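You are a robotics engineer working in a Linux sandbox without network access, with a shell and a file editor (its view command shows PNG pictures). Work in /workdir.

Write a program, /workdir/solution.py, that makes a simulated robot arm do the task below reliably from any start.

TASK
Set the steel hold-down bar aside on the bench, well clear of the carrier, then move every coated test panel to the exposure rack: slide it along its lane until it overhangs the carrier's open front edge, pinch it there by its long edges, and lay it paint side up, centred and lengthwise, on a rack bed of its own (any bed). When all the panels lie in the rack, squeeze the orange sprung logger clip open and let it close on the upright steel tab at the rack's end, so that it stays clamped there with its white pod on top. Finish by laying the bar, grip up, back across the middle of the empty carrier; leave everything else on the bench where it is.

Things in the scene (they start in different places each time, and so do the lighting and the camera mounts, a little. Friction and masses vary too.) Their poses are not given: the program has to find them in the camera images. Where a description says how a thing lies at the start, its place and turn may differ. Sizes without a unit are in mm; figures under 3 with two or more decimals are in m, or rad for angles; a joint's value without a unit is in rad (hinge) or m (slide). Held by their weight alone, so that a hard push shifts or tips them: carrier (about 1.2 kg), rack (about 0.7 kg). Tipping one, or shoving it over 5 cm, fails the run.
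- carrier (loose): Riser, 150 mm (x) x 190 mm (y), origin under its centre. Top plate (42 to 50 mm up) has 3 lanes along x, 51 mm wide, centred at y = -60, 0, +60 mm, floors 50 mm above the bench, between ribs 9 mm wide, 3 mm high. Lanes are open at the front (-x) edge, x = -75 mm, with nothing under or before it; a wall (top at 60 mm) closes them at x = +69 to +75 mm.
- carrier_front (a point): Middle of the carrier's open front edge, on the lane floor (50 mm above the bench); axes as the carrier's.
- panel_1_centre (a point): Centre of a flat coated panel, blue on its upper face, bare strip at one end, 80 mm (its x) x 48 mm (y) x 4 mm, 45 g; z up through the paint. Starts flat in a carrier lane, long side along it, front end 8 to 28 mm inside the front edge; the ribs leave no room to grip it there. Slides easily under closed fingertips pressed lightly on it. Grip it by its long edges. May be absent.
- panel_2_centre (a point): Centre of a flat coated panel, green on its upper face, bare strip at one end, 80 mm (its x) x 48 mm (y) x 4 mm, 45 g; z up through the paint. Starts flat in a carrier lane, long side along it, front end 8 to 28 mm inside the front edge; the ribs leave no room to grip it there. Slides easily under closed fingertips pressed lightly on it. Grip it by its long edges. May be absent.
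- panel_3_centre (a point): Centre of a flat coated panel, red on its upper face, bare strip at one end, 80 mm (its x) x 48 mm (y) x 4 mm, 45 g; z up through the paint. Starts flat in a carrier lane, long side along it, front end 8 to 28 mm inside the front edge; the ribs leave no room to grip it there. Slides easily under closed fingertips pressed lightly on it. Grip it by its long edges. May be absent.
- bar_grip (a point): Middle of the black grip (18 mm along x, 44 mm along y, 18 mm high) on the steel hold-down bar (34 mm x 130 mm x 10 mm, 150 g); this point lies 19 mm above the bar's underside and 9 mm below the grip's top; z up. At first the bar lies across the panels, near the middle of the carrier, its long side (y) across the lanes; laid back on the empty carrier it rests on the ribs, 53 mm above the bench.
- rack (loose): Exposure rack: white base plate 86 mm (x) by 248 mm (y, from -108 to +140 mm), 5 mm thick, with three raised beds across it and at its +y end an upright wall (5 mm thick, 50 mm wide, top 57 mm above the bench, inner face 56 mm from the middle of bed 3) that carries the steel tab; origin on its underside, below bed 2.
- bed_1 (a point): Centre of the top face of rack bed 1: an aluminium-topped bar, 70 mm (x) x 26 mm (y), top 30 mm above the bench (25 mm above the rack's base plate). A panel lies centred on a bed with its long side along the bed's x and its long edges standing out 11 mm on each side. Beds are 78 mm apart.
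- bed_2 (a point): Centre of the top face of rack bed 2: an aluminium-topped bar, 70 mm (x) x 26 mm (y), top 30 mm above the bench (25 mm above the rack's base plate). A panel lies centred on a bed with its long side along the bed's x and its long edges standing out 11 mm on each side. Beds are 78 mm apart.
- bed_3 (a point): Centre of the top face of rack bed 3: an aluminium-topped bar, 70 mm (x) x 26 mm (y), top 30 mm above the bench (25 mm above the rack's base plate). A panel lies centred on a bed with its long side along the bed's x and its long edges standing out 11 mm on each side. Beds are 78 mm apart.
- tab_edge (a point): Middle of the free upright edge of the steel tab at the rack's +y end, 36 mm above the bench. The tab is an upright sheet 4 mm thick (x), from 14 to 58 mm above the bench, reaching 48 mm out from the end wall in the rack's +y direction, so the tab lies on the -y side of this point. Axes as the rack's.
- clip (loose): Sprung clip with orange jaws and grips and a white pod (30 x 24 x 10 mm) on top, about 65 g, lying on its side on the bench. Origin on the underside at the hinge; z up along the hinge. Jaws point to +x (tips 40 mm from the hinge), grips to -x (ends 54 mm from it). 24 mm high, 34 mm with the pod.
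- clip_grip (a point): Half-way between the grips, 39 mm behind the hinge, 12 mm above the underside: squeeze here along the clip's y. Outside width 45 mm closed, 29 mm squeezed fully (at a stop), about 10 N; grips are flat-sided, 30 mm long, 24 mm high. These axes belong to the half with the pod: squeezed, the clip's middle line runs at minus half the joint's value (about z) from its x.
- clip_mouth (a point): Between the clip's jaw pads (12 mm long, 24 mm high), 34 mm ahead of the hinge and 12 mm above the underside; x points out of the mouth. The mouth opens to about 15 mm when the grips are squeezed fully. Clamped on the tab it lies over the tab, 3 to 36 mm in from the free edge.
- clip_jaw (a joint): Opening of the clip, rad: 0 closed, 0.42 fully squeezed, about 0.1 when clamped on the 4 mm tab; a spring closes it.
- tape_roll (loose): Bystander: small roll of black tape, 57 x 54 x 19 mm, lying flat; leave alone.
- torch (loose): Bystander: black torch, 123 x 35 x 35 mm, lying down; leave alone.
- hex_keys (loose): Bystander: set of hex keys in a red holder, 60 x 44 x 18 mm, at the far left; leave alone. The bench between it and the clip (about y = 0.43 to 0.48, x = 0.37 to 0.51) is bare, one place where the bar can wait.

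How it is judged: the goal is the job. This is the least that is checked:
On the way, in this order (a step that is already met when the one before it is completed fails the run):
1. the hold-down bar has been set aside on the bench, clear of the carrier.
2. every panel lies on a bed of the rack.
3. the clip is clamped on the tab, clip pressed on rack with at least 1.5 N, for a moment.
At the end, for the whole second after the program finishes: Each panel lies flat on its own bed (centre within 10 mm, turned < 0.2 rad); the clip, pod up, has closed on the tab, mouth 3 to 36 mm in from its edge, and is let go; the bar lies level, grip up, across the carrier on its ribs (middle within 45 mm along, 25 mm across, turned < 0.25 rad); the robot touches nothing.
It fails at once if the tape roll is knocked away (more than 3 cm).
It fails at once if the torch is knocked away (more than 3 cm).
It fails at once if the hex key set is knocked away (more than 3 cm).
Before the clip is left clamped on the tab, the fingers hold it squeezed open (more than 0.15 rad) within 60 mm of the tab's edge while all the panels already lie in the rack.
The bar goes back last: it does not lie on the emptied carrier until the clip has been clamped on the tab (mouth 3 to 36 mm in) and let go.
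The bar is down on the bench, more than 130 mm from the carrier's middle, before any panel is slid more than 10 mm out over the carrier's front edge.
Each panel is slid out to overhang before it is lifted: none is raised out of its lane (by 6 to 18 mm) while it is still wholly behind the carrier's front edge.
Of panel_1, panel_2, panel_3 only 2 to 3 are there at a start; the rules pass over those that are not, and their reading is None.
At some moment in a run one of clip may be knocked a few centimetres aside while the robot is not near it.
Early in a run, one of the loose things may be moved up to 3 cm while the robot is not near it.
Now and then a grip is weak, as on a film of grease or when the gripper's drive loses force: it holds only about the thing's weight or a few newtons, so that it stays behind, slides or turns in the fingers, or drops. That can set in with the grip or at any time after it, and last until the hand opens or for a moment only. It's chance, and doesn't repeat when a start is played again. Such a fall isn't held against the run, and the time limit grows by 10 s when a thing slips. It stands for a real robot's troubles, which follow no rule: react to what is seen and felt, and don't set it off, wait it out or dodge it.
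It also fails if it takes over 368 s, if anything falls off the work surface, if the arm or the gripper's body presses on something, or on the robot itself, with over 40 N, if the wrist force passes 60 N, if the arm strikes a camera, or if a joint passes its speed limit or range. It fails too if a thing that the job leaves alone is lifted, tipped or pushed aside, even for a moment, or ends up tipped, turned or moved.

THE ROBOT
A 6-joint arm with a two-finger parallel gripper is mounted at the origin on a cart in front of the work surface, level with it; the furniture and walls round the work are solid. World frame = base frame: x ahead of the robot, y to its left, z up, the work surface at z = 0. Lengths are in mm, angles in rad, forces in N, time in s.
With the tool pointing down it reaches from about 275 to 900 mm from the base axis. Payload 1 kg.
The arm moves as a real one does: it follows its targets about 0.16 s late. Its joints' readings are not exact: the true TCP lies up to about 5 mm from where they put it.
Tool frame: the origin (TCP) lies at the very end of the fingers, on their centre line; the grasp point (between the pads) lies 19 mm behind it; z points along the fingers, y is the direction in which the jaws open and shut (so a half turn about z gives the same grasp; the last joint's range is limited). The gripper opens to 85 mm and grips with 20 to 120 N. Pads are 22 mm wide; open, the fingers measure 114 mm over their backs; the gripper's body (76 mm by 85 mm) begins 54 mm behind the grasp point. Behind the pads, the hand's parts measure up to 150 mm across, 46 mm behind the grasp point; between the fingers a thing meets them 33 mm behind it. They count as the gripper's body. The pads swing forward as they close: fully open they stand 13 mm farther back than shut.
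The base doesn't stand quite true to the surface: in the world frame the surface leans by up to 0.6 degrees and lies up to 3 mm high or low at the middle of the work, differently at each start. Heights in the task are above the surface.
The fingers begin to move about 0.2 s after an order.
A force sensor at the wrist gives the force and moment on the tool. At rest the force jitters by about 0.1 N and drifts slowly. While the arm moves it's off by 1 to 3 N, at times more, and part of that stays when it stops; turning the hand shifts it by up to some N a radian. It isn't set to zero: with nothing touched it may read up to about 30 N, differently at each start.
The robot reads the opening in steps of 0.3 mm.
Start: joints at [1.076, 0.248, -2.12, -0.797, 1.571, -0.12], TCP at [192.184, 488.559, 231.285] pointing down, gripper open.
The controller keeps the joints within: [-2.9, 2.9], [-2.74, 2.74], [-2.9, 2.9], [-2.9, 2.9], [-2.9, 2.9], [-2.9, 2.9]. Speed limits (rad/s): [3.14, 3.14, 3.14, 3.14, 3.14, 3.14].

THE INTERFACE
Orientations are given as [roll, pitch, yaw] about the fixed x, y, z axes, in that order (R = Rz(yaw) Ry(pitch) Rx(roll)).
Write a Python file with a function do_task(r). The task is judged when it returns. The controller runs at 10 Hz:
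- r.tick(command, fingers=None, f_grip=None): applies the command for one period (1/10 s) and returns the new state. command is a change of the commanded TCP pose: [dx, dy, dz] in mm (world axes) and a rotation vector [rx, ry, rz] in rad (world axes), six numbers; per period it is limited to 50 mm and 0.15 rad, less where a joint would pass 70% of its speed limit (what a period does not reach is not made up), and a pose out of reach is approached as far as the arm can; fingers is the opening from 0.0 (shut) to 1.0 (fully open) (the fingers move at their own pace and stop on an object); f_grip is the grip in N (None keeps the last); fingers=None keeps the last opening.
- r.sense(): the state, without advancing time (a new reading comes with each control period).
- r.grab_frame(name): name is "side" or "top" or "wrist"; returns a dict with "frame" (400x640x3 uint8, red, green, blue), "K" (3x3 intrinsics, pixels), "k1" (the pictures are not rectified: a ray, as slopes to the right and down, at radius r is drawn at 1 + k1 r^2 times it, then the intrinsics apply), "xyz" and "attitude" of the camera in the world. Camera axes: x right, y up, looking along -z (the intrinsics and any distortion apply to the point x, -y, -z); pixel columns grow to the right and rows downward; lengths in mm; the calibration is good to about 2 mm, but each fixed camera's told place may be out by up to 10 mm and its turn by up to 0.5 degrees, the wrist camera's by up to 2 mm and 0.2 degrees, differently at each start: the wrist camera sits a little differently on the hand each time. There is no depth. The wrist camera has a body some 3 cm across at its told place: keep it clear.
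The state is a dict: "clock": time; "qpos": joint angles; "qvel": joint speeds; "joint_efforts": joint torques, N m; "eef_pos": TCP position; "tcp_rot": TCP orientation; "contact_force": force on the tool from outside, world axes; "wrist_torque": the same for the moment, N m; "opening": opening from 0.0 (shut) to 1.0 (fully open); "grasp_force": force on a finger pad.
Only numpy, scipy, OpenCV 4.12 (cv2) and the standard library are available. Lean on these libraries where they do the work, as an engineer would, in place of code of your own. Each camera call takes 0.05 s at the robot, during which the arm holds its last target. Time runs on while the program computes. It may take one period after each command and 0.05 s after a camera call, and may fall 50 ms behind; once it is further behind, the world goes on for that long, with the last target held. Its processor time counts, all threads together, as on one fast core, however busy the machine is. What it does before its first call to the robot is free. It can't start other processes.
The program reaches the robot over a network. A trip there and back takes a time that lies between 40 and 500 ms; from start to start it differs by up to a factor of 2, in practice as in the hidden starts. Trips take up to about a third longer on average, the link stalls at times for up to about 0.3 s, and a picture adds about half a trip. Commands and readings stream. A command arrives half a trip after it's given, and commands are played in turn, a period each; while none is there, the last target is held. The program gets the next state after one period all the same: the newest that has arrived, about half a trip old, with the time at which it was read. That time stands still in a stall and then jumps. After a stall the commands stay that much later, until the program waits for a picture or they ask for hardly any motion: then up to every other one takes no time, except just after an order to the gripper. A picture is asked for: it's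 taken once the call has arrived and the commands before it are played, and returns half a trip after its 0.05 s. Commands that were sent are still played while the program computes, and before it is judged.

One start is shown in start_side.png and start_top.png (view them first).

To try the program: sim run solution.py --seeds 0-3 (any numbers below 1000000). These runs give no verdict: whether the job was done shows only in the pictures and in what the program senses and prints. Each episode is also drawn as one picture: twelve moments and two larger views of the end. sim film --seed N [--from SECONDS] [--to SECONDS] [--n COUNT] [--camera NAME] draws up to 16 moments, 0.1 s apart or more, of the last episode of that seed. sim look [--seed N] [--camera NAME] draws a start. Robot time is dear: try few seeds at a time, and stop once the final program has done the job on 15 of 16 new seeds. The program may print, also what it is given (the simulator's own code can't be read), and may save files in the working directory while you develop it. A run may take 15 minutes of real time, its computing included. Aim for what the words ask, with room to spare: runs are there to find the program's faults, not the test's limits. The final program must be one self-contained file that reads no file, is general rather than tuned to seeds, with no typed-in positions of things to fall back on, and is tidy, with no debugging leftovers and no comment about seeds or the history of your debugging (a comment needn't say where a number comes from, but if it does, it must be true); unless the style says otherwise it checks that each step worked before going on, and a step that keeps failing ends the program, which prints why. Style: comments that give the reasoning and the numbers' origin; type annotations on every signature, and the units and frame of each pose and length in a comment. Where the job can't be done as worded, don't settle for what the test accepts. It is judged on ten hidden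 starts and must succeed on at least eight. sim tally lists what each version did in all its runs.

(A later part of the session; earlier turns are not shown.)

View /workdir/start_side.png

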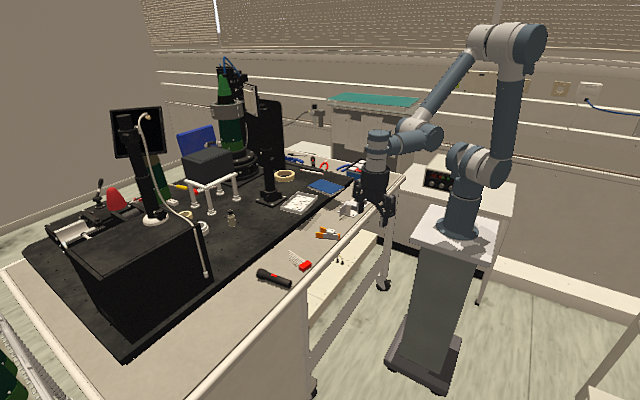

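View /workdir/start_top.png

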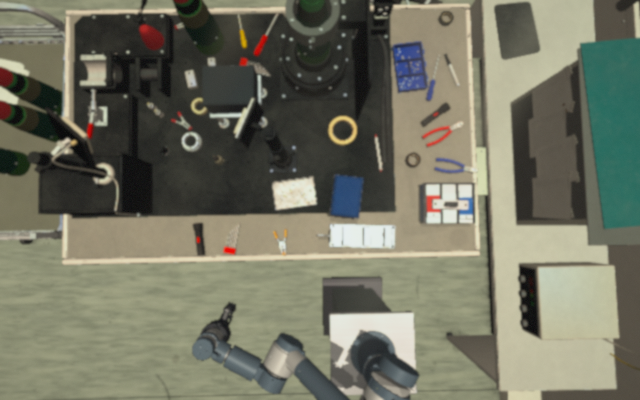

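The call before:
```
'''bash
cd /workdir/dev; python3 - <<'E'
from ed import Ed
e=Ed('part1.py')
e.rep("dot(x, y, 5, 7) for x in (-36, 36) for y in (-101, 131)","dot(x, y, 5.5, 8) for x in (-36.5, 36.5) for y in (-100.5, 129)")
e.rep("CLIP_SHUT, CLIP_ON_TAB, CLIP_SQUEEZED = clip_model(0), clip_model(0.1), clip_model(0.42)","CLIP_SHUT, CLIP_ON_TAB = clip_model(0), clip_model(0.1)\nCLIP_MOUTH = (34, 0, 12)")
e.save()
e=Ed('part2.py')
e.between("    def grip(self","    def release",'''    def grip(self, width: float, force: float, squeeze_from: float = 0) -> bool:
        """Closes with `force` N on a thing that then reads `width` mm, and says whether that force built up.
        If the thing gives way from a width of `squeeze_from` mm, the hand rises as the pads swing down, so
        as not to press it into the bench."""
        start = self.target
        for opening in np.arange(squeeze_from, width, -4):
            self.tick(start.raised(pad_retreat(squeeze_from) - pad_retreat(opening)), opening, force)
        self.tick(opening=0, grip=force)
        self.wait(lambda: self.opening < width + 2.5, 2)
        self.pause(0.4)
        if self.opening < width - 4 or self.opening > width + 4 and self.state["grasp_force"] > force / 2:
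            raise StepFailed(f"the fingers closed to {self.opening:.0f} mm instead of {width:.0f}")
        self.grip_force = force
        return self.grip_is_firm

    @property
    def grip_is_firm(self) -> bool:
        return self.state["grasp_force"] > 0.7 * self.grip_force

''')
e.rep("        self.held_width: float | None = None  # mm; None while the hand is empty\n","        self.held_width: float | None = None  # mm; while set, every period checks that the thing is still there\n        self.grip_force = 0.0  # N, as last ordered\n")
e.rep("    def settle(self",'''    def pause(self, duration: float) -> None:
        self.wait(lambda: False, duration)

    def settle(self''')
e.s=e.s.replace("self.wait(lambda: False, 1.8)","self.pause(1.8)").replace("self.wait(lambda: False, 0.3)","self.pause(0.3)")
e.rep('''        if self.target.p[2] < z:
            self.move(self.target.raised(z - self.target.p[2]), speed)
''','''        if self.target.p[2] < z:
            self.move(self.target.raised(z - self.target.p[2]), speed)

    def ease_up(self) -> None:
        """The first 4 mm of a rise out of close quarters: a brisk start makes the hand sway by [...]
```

```text
seed 1: ran (335.16 s, 18.18 s of it while the program computed)
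  peaks (forces smoothed over 0.04 s; joint_speed as a share of its limit): {'wrist_N': 8.08, 'joint_speed': 0.4}
  printed:
       9.7 s  DBG rack [465.94 -42.15  -0.95] 0.70 joint [465.58 -42.09  -1.13] 0.49
       9.7 s  DBG carrier [ 509.99 -287.84   -2.4 ] 0.82 joint [ 509.68 -287.58   -1.81] 0.64
       9.7 s     fit#3 clip [408.32 214.56  -5.83] yaw -2.989 tilt 0.039 sup 0.93
       9.7 s  DBG clip [408.32 214.56  -5.83] 0.93 joint [408.48 216.23  -1.22] 0.69
      16.0 s     fit#5 bar [ 500.15 -288.94   51.18] yaw -0.029 tilt 0.008 sup 0.87
      26.7 s  DBG park 365.0 564.0 464.5 2.1
      43.2 s     fit#8 bar [445.62 466.01  -3.6 ] yaw 1.570 tilt 0.011 sup 0.86
      43.2 s  bar aside: done
      51.8 s     fit#12 red [ 490.04 -227.79   50.33] yaw -0.007 tilt 0.048 sup 0.87
      51.8 s     fit#12 green [ 494.06 -287.9    50.14] yaw -0.009 tilt 0.037 sup 0.83
      51.8 s     fit#12 blue [ 488.99 -347.93   49.82] yaw -0.003 tilt 0.049 sup 0.86
      51.8 s  counting the panels: done
      55.0 s     fit#14 red [ 490.2  -227.98   50.99] yaw -0.006 tilt 0.016 sup 0.87
      55.0 s  DBG red bed [   1.74 -265.72   21.39] -0.131 0.013 carrier [-19.98  59.85  53.41] -0.002 0.015
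      60.6 s  DBG touch dz -0.00
      69.3 s     fit#16 red [ 444.34 -226.88   50.94] yaw -0.001 tilt 0.048 sup 0.89
      69.3 s  DBG red bed [ -43.63 -258.93   21.2 ] -0.125 0.046 carrier [-65.93  60.73  53.35] 0.004 0.048
      74.9 s  DBG in hand [-0.01  0.23  0.78] 0.007 0.76
      77.2 s  DBG in hand [-0.12  0.28 -0.14] 0.037 0.76
      88.6 s     fit#20 red [456.59  35.99  30.05] yaw 0.120 tilt 0.016 sup 0.80
      88.6 s  DBG red bed [0.88 0.7  0.3 ] -0.005 0.016 carrier [-54.89 323.64  32.37] 0.125 0.016
      88.6 s  red panel onto the rack: done
      93.0 s     fit#22 green [ 494.12 -287.93   50.7 ] yaw -0.008 tilt 0.038 sup 0.85
      93.0 s  DBG green bed [  -2.28 -247.37   20.99] -0.133 0.038 carrier [-15.74  -0.12  53.17] -0.003 0.038
      98.5 s  DBG touch dz -0.13
     107.6 s     fit#24 green [ 443.7  -286.62   50.61] yaw -0.002 tilt 0.034 sup 0.89
     107.6 s  DBG green bed [ -52.14 -239.78   20.9 ] -0.127 0.034 carrier [-66.14   0.92  53.07] 0.004 0.033
     111.5 s  the grip on the green is weak: gripping again
     115.1 s  DBG in hand [-0.1   0.43  0.34] 0.021 0.74
     117.3 s  DBG in hand [-0.21  0.43 -0.22] 0.041 0.78
     126.4 s     fit#28 green [466.56 -41.5   30.05] yaw 0.125 tilt 0.024 sup 0.82
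     126.4 s  DBG green bed [1.62 0.25 0.31] -0.000 0.024 carrier [-44.64 246.16  32.47] 0.130 0.024
     126.4 s  green panel onto the rack: done
     130.6 s     fit#30 blue [ 488.84 -347.82   50.51] yaw -0.009 tilt 0.044 sup 0.87
     130.6 s  DBG blue bed [ -14.49 -228.45   20.77] -0.134 0.044 carrier [-20.48 -60.01  53.  ] -0.003 0.044
     136.3 s  DBG touch dz -0.20
     145.1 s     fit#32 blue [ 443.61 -346.58   50.85] yaw -0.002 tilt 0.044 sup 0.92
     145.1 s  DBG blue bed [ -59.21 -221.58   21.11] -0.127 0.044 carrier [-65.64 -59.06  53.32] 0.004 0.044
     150.8 s  DBG in hand [-0.31  0.25  0.42] 0.004 0.74
     152.9 s  DBG in hand [-0.49  0.21 -0.44] 0.030 0.74
     164.6 s     fit#36 blue [ 475.63 -119.14   30.33] yaw 0.120 tilt 0.057 sup 0.80
     164.6 s  DBG blue bed [ 1.38 -0.29  0.6 ] -0.004 0.058 carrier [-34.97 168.57  32.83] 0.126 0.057
     164.6 s  blue panel onto the rack: done
     171.6 s     fit#40 clip [395.02 196.65  -0.97] yaw -3.074 tilt 0.026 sup 0.79
     171.6 s  DBG clip [395.02 196.65  -0.97] -3.074 0.026 depth -60.9 -74.0 12.2
     183.5 s  DBG grips [30 96] [30 96]
     200.4 s     fit#46 clip [438.65 168.33  -0.51] yaw -1.446 tilt 0.028 sup 0.73
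     200.4 s  DBG clip [438.65 168.33  -0.51] -1.446 0.028 depth 8.7 1.1 13.9
     213.3 s  DBG grips [ 32 102] [ 32 102]
     230.5 s     fit#52 clip [439.16 161.13  11.53] yaw -1.436 tilt 0.258 sup 0.65
     230.5 s  DBG clip [439.16 161.13  11.53] -1.436 0.258 depth 11.8 1.8 33.7
     244.0 s  DBG grips [ 29 100] [ 29 100]
     261.4 s     fit#58 clip [436.25 163.36   5.16] yaw -1.427 tilt 0.122 sup 0.72
     261.4 s  DBG clip [436.25 163.36   5.16] -1.427 0.122 depth 10.7 1.4 22.9
     274.6 s  DBG grips [ 30 100] [ 30 100]
     291.8 s     fit#64 clip [434.95 160.99   8.67] yaw -1.413 tilt 0.188 sup 0.71
     291.8 s  DBG clip [434.95 160.99   8.67] -1.413 0.188 depth 11.7 1.8 28.5
     291.8 s  clip onto the tab: done
     295.4 s     fit#66 red [454.16  34.77  30.13] yaw 0.145 tilt 0.009 sup 0.80
     295.4 s  DBG red bed [ 1.03  1.   -0.13] -0.006 0.009 carrier [-57.36 322.36  32.63] 0.151 0.009
     295.4 s  red panel onto the rack: done
     298.5 s     fit#68 green [466.16 -42.5   29.97] yaw 0.152 tilt 0.005 sup 0.80
     298.5 s  DBG green bed [ 1.65  0.37 -0.28] 0.001 0.005 carrier [-44.9  245.16  32.47] 0.158 0.005
     298.5 s  green panel onto the rack: done
     301.6 s     fit#70 blue [ 477.15 -119.79   30.32] yaw 0.145 tilt 0.082 sup 0.81
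     301.6 s  DBG blue bed [ 1.38 -0.09  0.07] -0.006 0.082 carrier [-33.45 167.94  32.82] 0.151 0.082
     301.6 s  blue panel onto the rack: done
     307.4 s     fit#72 bar [445.66 466.03  -3.68] yaw 1.570 tilt 0.009 sup 0.85
     332.4 s     fit#74 bar [ 510.04 -289.02   47.8 ] yaw -0.003 tilt 0.036 sup 0.60
     332.4 s  bar back: done
seed 1 drawn, picture: /workdir/pics/film_14_1.png
1 run
seed 2: ran (288.47 s, 14.39 s of it while the program computed)
  peaks (forces smoothed over 0.04 s; joint_speed as a share of its limit): {'wrist_N': 11.0, 'joint_speed': 0.4}
  printed:
      10.2 s  DBG rack [471.04  41.55  -4.74] 0.88 joint [471.06  41.74  -3.98] 0.70
      10.2 s  DBG carrier [ 472.71 -239.83   -6.19] 0.86 joint [ 472.83 -239.68   -5.53] 0.81
      10.2 s     fit#3 clip [411.75 273.69  -6.04] yaw -2.906 tilt 0.019 sup 0.94
      10.2 s  DBG clip [411.75 273.69  -6.04] 0.94 joint [412.18 274.42  -1.85] 0.86
      16.6 s     fit#5 bar [ 472.27 -237.06   46.38] yaw -0.298 tilt 0.034 sup 0.78
      27.8 s  DBG park 365.0 564.0 464.5 -3.4
      42.4 s     fit#8 bar [444.69 464.87  -1.89] yaw 1.568 tilt 0.005 sup 0.86
      42.4 s  bar aside: done
      51.3 s     fit#12 red [ 470.56 -176.5    46.12] yaw -0.268 tilt 0.086 sup 0.83
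      51.3 s     fit#12 green [ 451.59 -233.76   45.39] yaw -0.264 tilt 0.035 sup 0.85
      51.3 s     fit#12 blue [0. 0. 0.] yaw 0.000 tilt 0.000 sup 0.00
      51.3 s  counting the panels: done
      54.7 s     fit#14 red [ 470.52 -176.69   47.01] yaw -0.269 tilt 0.082 sup 0.86
      54.7 s  DBG red bed [ -16.19 -218.44   20.07] -0.342 0.081 carrier [-18.48  59.81  52.63] -0.003 0.081
      60.8 s  DBG touch dz -0.60
      70.0 s     fit#16 red [ 425.34 -165.05   47.37] yaw -0.259 tilt 0.066 sup 0.90
      70.0 s  DBG red bed [ -60.39 -203.54   20.4 ] -0.332 0.065 carrier [-65.18  59.15  53.02] 0.008 0.066
      76.0 s  DBG in hand [-0.18  0.22  0.7 ] 0.016 0.75
      81.2 s  red panel onto the rack: the panel did not come up firmly held
      86.1 s     fit#19 red [ 425.49 -165.4    46.99] yaw -0.264 tilt 0.068 sup 0.87
      86.1 s  DBG red bed [ -60.27 -203.9    20.02] -0.337 0.067 carrier [-64.9   58.88  52.67] 0.003 0.068
      92.1 s  DBG in hand [-0.18  0.19  0.64] 0.017 0.73
      94.2 s  DBG in hand [-0.53  0.38 -0.81] 0.022 0.81
     106.0 s     fit#23 red [471.95  42.5   27.79] yaw 0.079 tilt 0.016 sup 0.80
     106.0 s  DBG red bed [ 1.18 -0.02  0.6 ] 0.006 0.016 carrier [-74.9  271.65  33.31] 0.346 0.016
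     106.0 s  red panel onto the rack: done
     110.6 s     fit#25 green [ 451.6  -233.74   46.13] yaw -0.264 tilt 0.039 sup 0.84
     110.6 s  DBG green bed [ -39.26 -196.04   18.96] -0.337 0.039 carrier [-21.57  -0.1   51.89] 0.003 0.039
     116.7 s  DBG touch dz -0.91
     125.7 s     fit#27 green [ 409.92 -221.56   46.63] yaw -0.255 tilt 0.071 sup 0.91
     125.7 s  DBG green bed [ -79.94 -180.84   19.46] -0.328 0.071 carrier [-65.05   0.74  52.43] 0.011 0.071
     131.6 s  DBG in hand [-0.18  0.23 -0.38] 0.016 0.70
     133.6 s  DBG in hand [-0.44  0.36 -1.17] 0.005 0.74
     145.6 s     fit#31 green [477.67 -35.48  27.74] yaw 0.073 tilt 0.015 sup 0.81
     145.6 s  DBG green bed [ 1.53 -0.43  0.56] -0.000 0.015 carrier [-48.66 198.08  33.47] 0.339 0.015
     145.6 s  green panel onto the rack: done
     153.3 s     fit#35 clip [432.73 257.78  -3.3 ] yaw -2.778 tilt 0.029 sup 0.78
     153.3 s  DBG clip [432.73 257.78  -3.3 ] -2.778 0.029 depth -21.1 -55.3 12.9
     165.5 s  DBG grips [ 34 102] [ 34 103]
     183.3 s     fit#41 clip [456.42 245.07  11.42] yaw -1.495 tilt 0.280 sup 0.71
     183.3 s  DBG clip [456.42 245.07  11.42] -1.495 0.280 depth 13.0 0.7 37.3
     197.3 s  DBG grips [ 33 103] [ 33 103]
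     214.9 s     fit#47 clip [456.19 245.02  12.65] yaw -1.493 tilt 0.292 sup 0.73
     214.9 s  DBG clip [456.19 245.02  12.65] -1.493 0.292 depth 12.8 0.7 38.9
     229.2 s  DBG grips [ 31 101] [ 31 101]
     247.0 s     fit#53 clip [455.67 246.49   9.91] yaw -1.493 tilt 0.246 sup 0.71
     247.0 s  DBG clip [455.67 246.49   9.91] -1.493 0.246 depth 12.2 0.7 34.9
     247.0 s  clip onto the tab: done
     251.2 s     fit#55 red [471.9   42.46  27.66] yaw 0.084 tilt 0.029 sup 0.81
     251.2 s  DBG red bed [1.18 0.03 0.7 ] 0.007 0.029 carrier [-74.74 271.75  33.37] 0.351 0.029
     251.2 s  red panel onto the rack: done
     254.5 s     fit#57 green [477.88 -35.44  27.68] yaw 0.077 tilt 0.012 sup 0.81
     254.5 s  DBG green bed [ 1.54 -0.49  0.74] 0.000 0.013 carrier [-48.47 198.17  33.42] 0.343 0.013
     254.5 s  green panel onto the rack: done
     260.2 s     fit#59 bar [444.73 464.91  -1.93] yaw 1.568 tilt 0.005 sup 0.88
     285.7 s     fit#61 bar [ 471.65 -239.6    44.94] yaw -0.269 tilt 0.042 sup 0.58
     285.7 s  bar back: done
seed 2 drawn, picture: /workdir/pics/film_13_2.png
1 run
seed 5: ran (196.32 s, 20.14 s of it while the program computed)
  peaks (forces smoothed over 0.04 s; joint_speed as a share of its limit): {'wrist_N': 9.93, 'joint_speed': 0.37}
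  printed:
      10.3 s  DBG rack [461.6   87.83  -4.58] 0.96 joint [461.86  87.67  -3.27] 0.80
      10.3 s  DBG carrier [ 518.05 -213.99   -7.16] 0.88 joint [ 518.03 -213.89   -6.84] 0.79
      10.3 s     fit#3 clip [473.13 354.02  -3.71] yaw -2.333 tilt 0.038 sup 0.94
      10.3 s  DBG clip [473.13 354.02  -3.71] 0.94 joint [473.08 354.02  -1.47] 0.73
      16.5 s     fit#5 bar [ 510.78 -212.53   46.25] yaw -0.251 tilt 0.023 sup 0.84
      27.1 s  DBG park 425.0 492.0 458.5 0.8
      41.0 s     fit#8 bar [445.53 460.    -2.08] yaw 1.568 tilt 0.004 sup 0.97
      41.0 s  bar aside: done
      49.5 s     fit#12 red [ 512.55 -151.35   45.51] yaw -0.201 tilt 0.078 sup 0.85
      49.5 s     fit#12 green [ 492.61 -208.72   46.4 ] yaw -0.209 tilt 0.062 sup 0.85
      49.5 s     fit#12 blue [0. 0. 0.] yaw 0.000 tilt 0.000 sup 0.00
      49.5 s  counting the panels: done
      52.8 s     fit#14 red [ 512.66 -151.61   46.02] yaw -0.205 tilt 0.038 sup 0.85
      52.8 s  DBG red bed [  74.3  -233.38   19.46] -0.107 0.034 carrier [-18.25  59.73  52.93] 0.003 0.037
      58.7 s  DBG touch dz -0.06
      67.8 s     fit#16 red [ 465.94 -142.22   46.01] yaw -0.196 tilt 0.043 sup 0.86
      67.8 s  DBG red bed [  26.89 -228.59   19.37] -0.098 0.041 carrier [-65.99  59.24  52.93] 0.012 0.043
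      73.7 s  DBG in hand [-0.1   0.29  1.04] 0.016 0.74
      76.0 s  DBG in hand [-0.29  0.4  -0.29] 0.032 0.77
      88.0 s     fit#20 red [462.63  88.49  27.06] yaw -0.102 tilt 0.027 sup 0.79
      88.0 s  DBG red bed [ 1.08  0.52 -0.34] -0.004 0.027 carrier [-116.92  284.27   33.77] 0.106 0.028
      88.0 s  red panel onto the rack: done
      92.5 s     fit#22 green [ 492.59 -208.7    46.41] yaw -0.205 tilt 0.048 sup 0.87
      92.5 s  DBG green bed [  59.95 -214.32   19.06] -0.107 0.048 carrier [-26.    -0.23  53.42] 0.003 0.048
      98.4 s  DBG touch dz -0.44
     107.2 s     fit#24 green [ 454.21 -199.55   46.  ] yaw -0.194 tilt 0.029 sup 0.90
     107.2 s  DBG green bed [  20.86 -208.96   18.66] -0.097 0.029 carrier [-65.52   0.8   53.03] 0.013 0.029
     113.2 s  DBG in hand [-0.22  0.19  0.1 ] 0.009 0.74
     115.3 s  DBG in hand [-0.3   0.26 -0.52] 0.017 0.74
     127.3 s     fit#28 green [454.98  10.62  27.11] yaw -0.106 tilt 0.009 sup 0.80
     127.3 s  DBG green bed [ 1.38 -0.14 -0.25] -0.008 0.009 carrier [-108.12  206.6    33.99] 0.102 0.009
     127.3 s  green panel onto the rack: done
     134.7 s     fit#32 clip [502.72 343.97  -3.59] yaw -2.225 tilt 0.054 sup 0.63
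     134.7 s  DBG clip [502.72 343.97  -3.59] -2.225 0.054 depth -42.7 -2.5 11.5
     134.7 s  clip onto the tab: there is no room to grip the clip
     143.4 s     fit#36 clip [501.86 344.25  -1.5 ] yaw -2.234 tilt 0.047 sup 0.60
     143.4 s  DBG clip [501.86 344.25  -1.5 ] -2.234 0.047 depth -42.9 -3.4 13.8
     143.4 s  clip onto the tab: there is no room to grip the clip
     153.4 s     fit#40 clip [501.9  344.2   -1.17] yaw -2.234 tilt 0.044 sup 0.59
     153.4 s  DBG clip [501.9  344.2   -1.17] -2.234 0.044 depth -42.9 -3.4 14.2
     153.4 s  clip onto the tab: there is no room to grip the clip
     163.6 s     fit#44 clip [501.82 343.81  -2.25] yaw -2.233 tilt 0.034 sup 0.62
     163.6 s  DBG clip [501.82 343.81  -2.25] -2.233 0.034 depth -42.6 -3.4 13.4
     163.6 s  clip onto the tab: there is no room to grip the clip
     173.4 s     fit#48 clip [501.9  344.05  -1.59] yaw -2.232 tilt 0.041 sup 0.61
     173.4 s  DBG clip [501.9  344.05  -1.59] -2.232 0.041 depth -42.8 -3.3 13.9
     173.4 s  clip onto the tab: there is no room to grip the clip
     183.5 s     fit#52 clip [501.8  343.67  -2.63] yaw -2.233 tilt 0.030 sup 0.62
     183.5 s  DBG clip [501.8  343.67  -2.63] -2.233 0.030 depth -42.5 -3.4 13.1
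     183.5 s  clip onto the tab: there is no room to grip the clip
     192.0 s     fit#56 clip [501.7  343.6   -2.53] yaw -2.233 tilt 0.027 sup 0.60
     192.0 s  DBG clip [501.7  343.6   -2.53] -2.233 0.027 depth -42.5 -3.4 13.3
     192.0 s  clip onto the tab: there is no room to grip the clip
     194.6 s  giving up: clip onto the tab: it keeps failing
seed 5 drawn, picture: /workdir/pics/film_15_5.png
1 run
seed 8: ran (356.57 s, 21.88 s of it while the program computed)
  peaks (forces smoothed over 0.04 s; joint_speed as a share of its limit): {'wrist_N': 10.15, 'joint_speed': 0.38}
  printed:
       9.8 s  DBG rack [448.95 -23.92  -2.58] 0.94 joint [448.97 -23.42  -1.2 ] 0.76
       9.8 s  DBG carrier [ 521.68 -262.87   -2.43] 0.86 joint [ 521.39 -262.77   -1.47] 0.73
       9.8 s     fit#3 clip [450.3  239.26  -5.2 ] yaw 3.024 tilt 0.059 sup 0.86
       9.8 s  DBG clip [450.3  239.26  -5.2 ] 0.86 joint [449.67 239.93  -3.1 ] 0.75
      16.0 s     fit#5 bar [ 512.75 -261.12   51.37] yaw -0.042 tilt 0.021 sup 0.80
      26.7 s  DBG park 365.0 564.0 464.5 -0.5
      42.8 s     fit#8 bar [445.7  465.4   -3.17] yaw 1.573 tilt 0.008 sup 0.95
      42.8 s  bar aside: done
      51.5 s     fit#12 red [ 501.71 -201.43   49.95] yaw -0.055 tilt 0.087 sup 0.81
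      51.5 s     fit#12 green [0. 0. 0.] yaw 0.000 tilt 0.000 sup 0.00
      51.5 s     fit#12 blue [ 508.57 -322.34   49.81] yaw -0.057 tilt 0.052 sup 0.85
      51.5 s  counting the panels: done
      54.6 s     fit#14 red [ 501.93 -201.56   50.4 ] yaw -0.054 tilt 0.066 sup 0.83
      54.6 s  DBG red bed [  61.26 -176.3    20.58] -0.010 0.068 carrier [-23.02  59.88  51.98] 0.001 0.066
      60.9 s  DBG touch dz -1.20
      69.6 s     fit#16 red [ 459.35 -197.93   50.12] yaw -0.044 tilt 0.087 sup 0.92
      69.6 s  DBG red bed [  18.56 -174.56   20.24] 0.000 0.088 carrier [-65.71  61.13  51.72] 0.012 0.087
      75.3 s  DBG in hand [ 0.15  0.31 -0.45] 0.001 0.75
      77.2 s  DBG in hand [ 0.03  0.29 -1.3 ] 0.036 0.74
      88.1 s     fit#20 red [449.59 -22.9   29.55] yaw -0.054 tilt 0.025 sup 0.80
      88.1 s  DBG red bed [1.03 0.13 0.03] -0.009 0.025 carrier [-85.21 235.33  31.09] 0.002 0.024
      88.1 s  red panel onto the rack: done
      92.5 s     fit#22 blue [ 508.46 -322.1    50.65] yaw -0.061 tilt 0.061 sup 0.85
      92.5 s  DBG blue bed [  73.13 -218.17   21.07] -0.016 0.061 carrier [ -9.52 -59.9   52.31] -0.004 0.060
      98.7 s  DBG touch dz -1.42
     108.2 s     fit#24 blue [ 452.4  -318.1    50.45] yaw -0.051 tilt 0.007 sup 0.95
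     108.2 s  DBG blue bed [  16.95 -216.66   20.87] -0.006 0.008 carrier [-65.69 -59.05  52.16] 0.006 0.008
     114.0 s  DBG in hand [ 0.25  0.19 -0.37] 0.006 0.73
     116.2 s  DBG in hand [ 0.15  0.25 -1.17] 0.028 0.75
     126.5 s     fit#28 blue [ 445.26 -100.85   29.92] yaw -0.047 tilt 0.013 sup 0.79
     126.5 s  DBG blue bed [ 0.43 -0.41  0.38] -0.003 0.013 carrier [-85.05 157.47  31.74] 0.009 0.012
     126.5 s  blue panel onto the rack: done
     133.5 s     fit#32 clip [460.74 263.44  -3.87] yaw 3.116 tilt 0.042 sup 0.62
     133.5 s  DBG clip [460.74 263.44  -3.87] 3.116 0.042 depth -99.2 -35.0 9.8
     146.8 s  DBG grips [ 57 101] [ 32 101]
     146.8 s  clip onto the tab: the clip has shifted in the fingers
     170.6 s     fit#38 clip [459.28 221.73  -4.08] yaw -1.607 tilt 0.042 sup 0.63
     170.6 s  DBG clip [459.28 221.73  -4.08] -1.607 0.042 depth -23.5 -0.2 9.9
     181.5 s  DBG grips [ 33 103] [ 33 103]
     198.7 s     fit#44 clip [459.08 185.68  13.63] yaw -1.602 tilt 0.117 sup 0.51
     202.5 s     fit#45 clip [458.32 180.22  16.3 ] yaw -1.610 tilt 0.224 sup 0.63
     206.6 s     fit#47 clip [458.05 180.38  11.87] yaw -1.610 tilt 0.282 sup 0.62
     206.6 s  DBG clip [458.05 180.38  11.87] -1.610 0.282 depth 12.8 1.1 36.2
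     222.0 s  DBG grips [ 31 101] [ 31 102]
     239.0 s     fit#53 clip [457.85 181.06  12.38] yaw -1.603 tilt 0.272 sup 0.62
     239.0 s  DBG clip [457.85 181.06  12.38] -1.603 0.272 depth 12.4 1.5 36.3
     252.7 s  DBG grips [23 93] [23 93]
     270.2 s     fit#59 clip [457.44 189.32  -3.18] yaw -1.605 tilt 0.022 sup 0.62
     270.2 s  DBG clip [457.44 189.32  -3.18] -1.605 0.022 depth 7.7 1.1 11.5
     283.8 s  DBG grips [ 32 102] [ 32 102]
     301.0 s     fit#65 clip [456.65 179.91  10.5 ] yaw -1.598 tilt 0.275 sup 0.61
     301.0 s  DBG clip [456.65 179.91  10.5 ] -1.598 0.275 depth 12.4 1.6 34.6
     316.2 s  DBG grips [ 33 104] [ 33 104]
     333.7 s     fit#71 clip [456.58 186.9   -2.9 ] yaw -1.597 tilt 0.021 sup 0.63
     333.7 s  DBG clip [456.58 186.9   -2.9 ] -1.597 0.021 depth 9.4 1.3 11.8
     347.2 s  DBG grips [ 31 101] [ 31 101]
     355.0 s  giving up: clip onto the tab: it keeps failing
seed 8 drawn, picture: /workdir/pics/film_16_8.png
1 run
```

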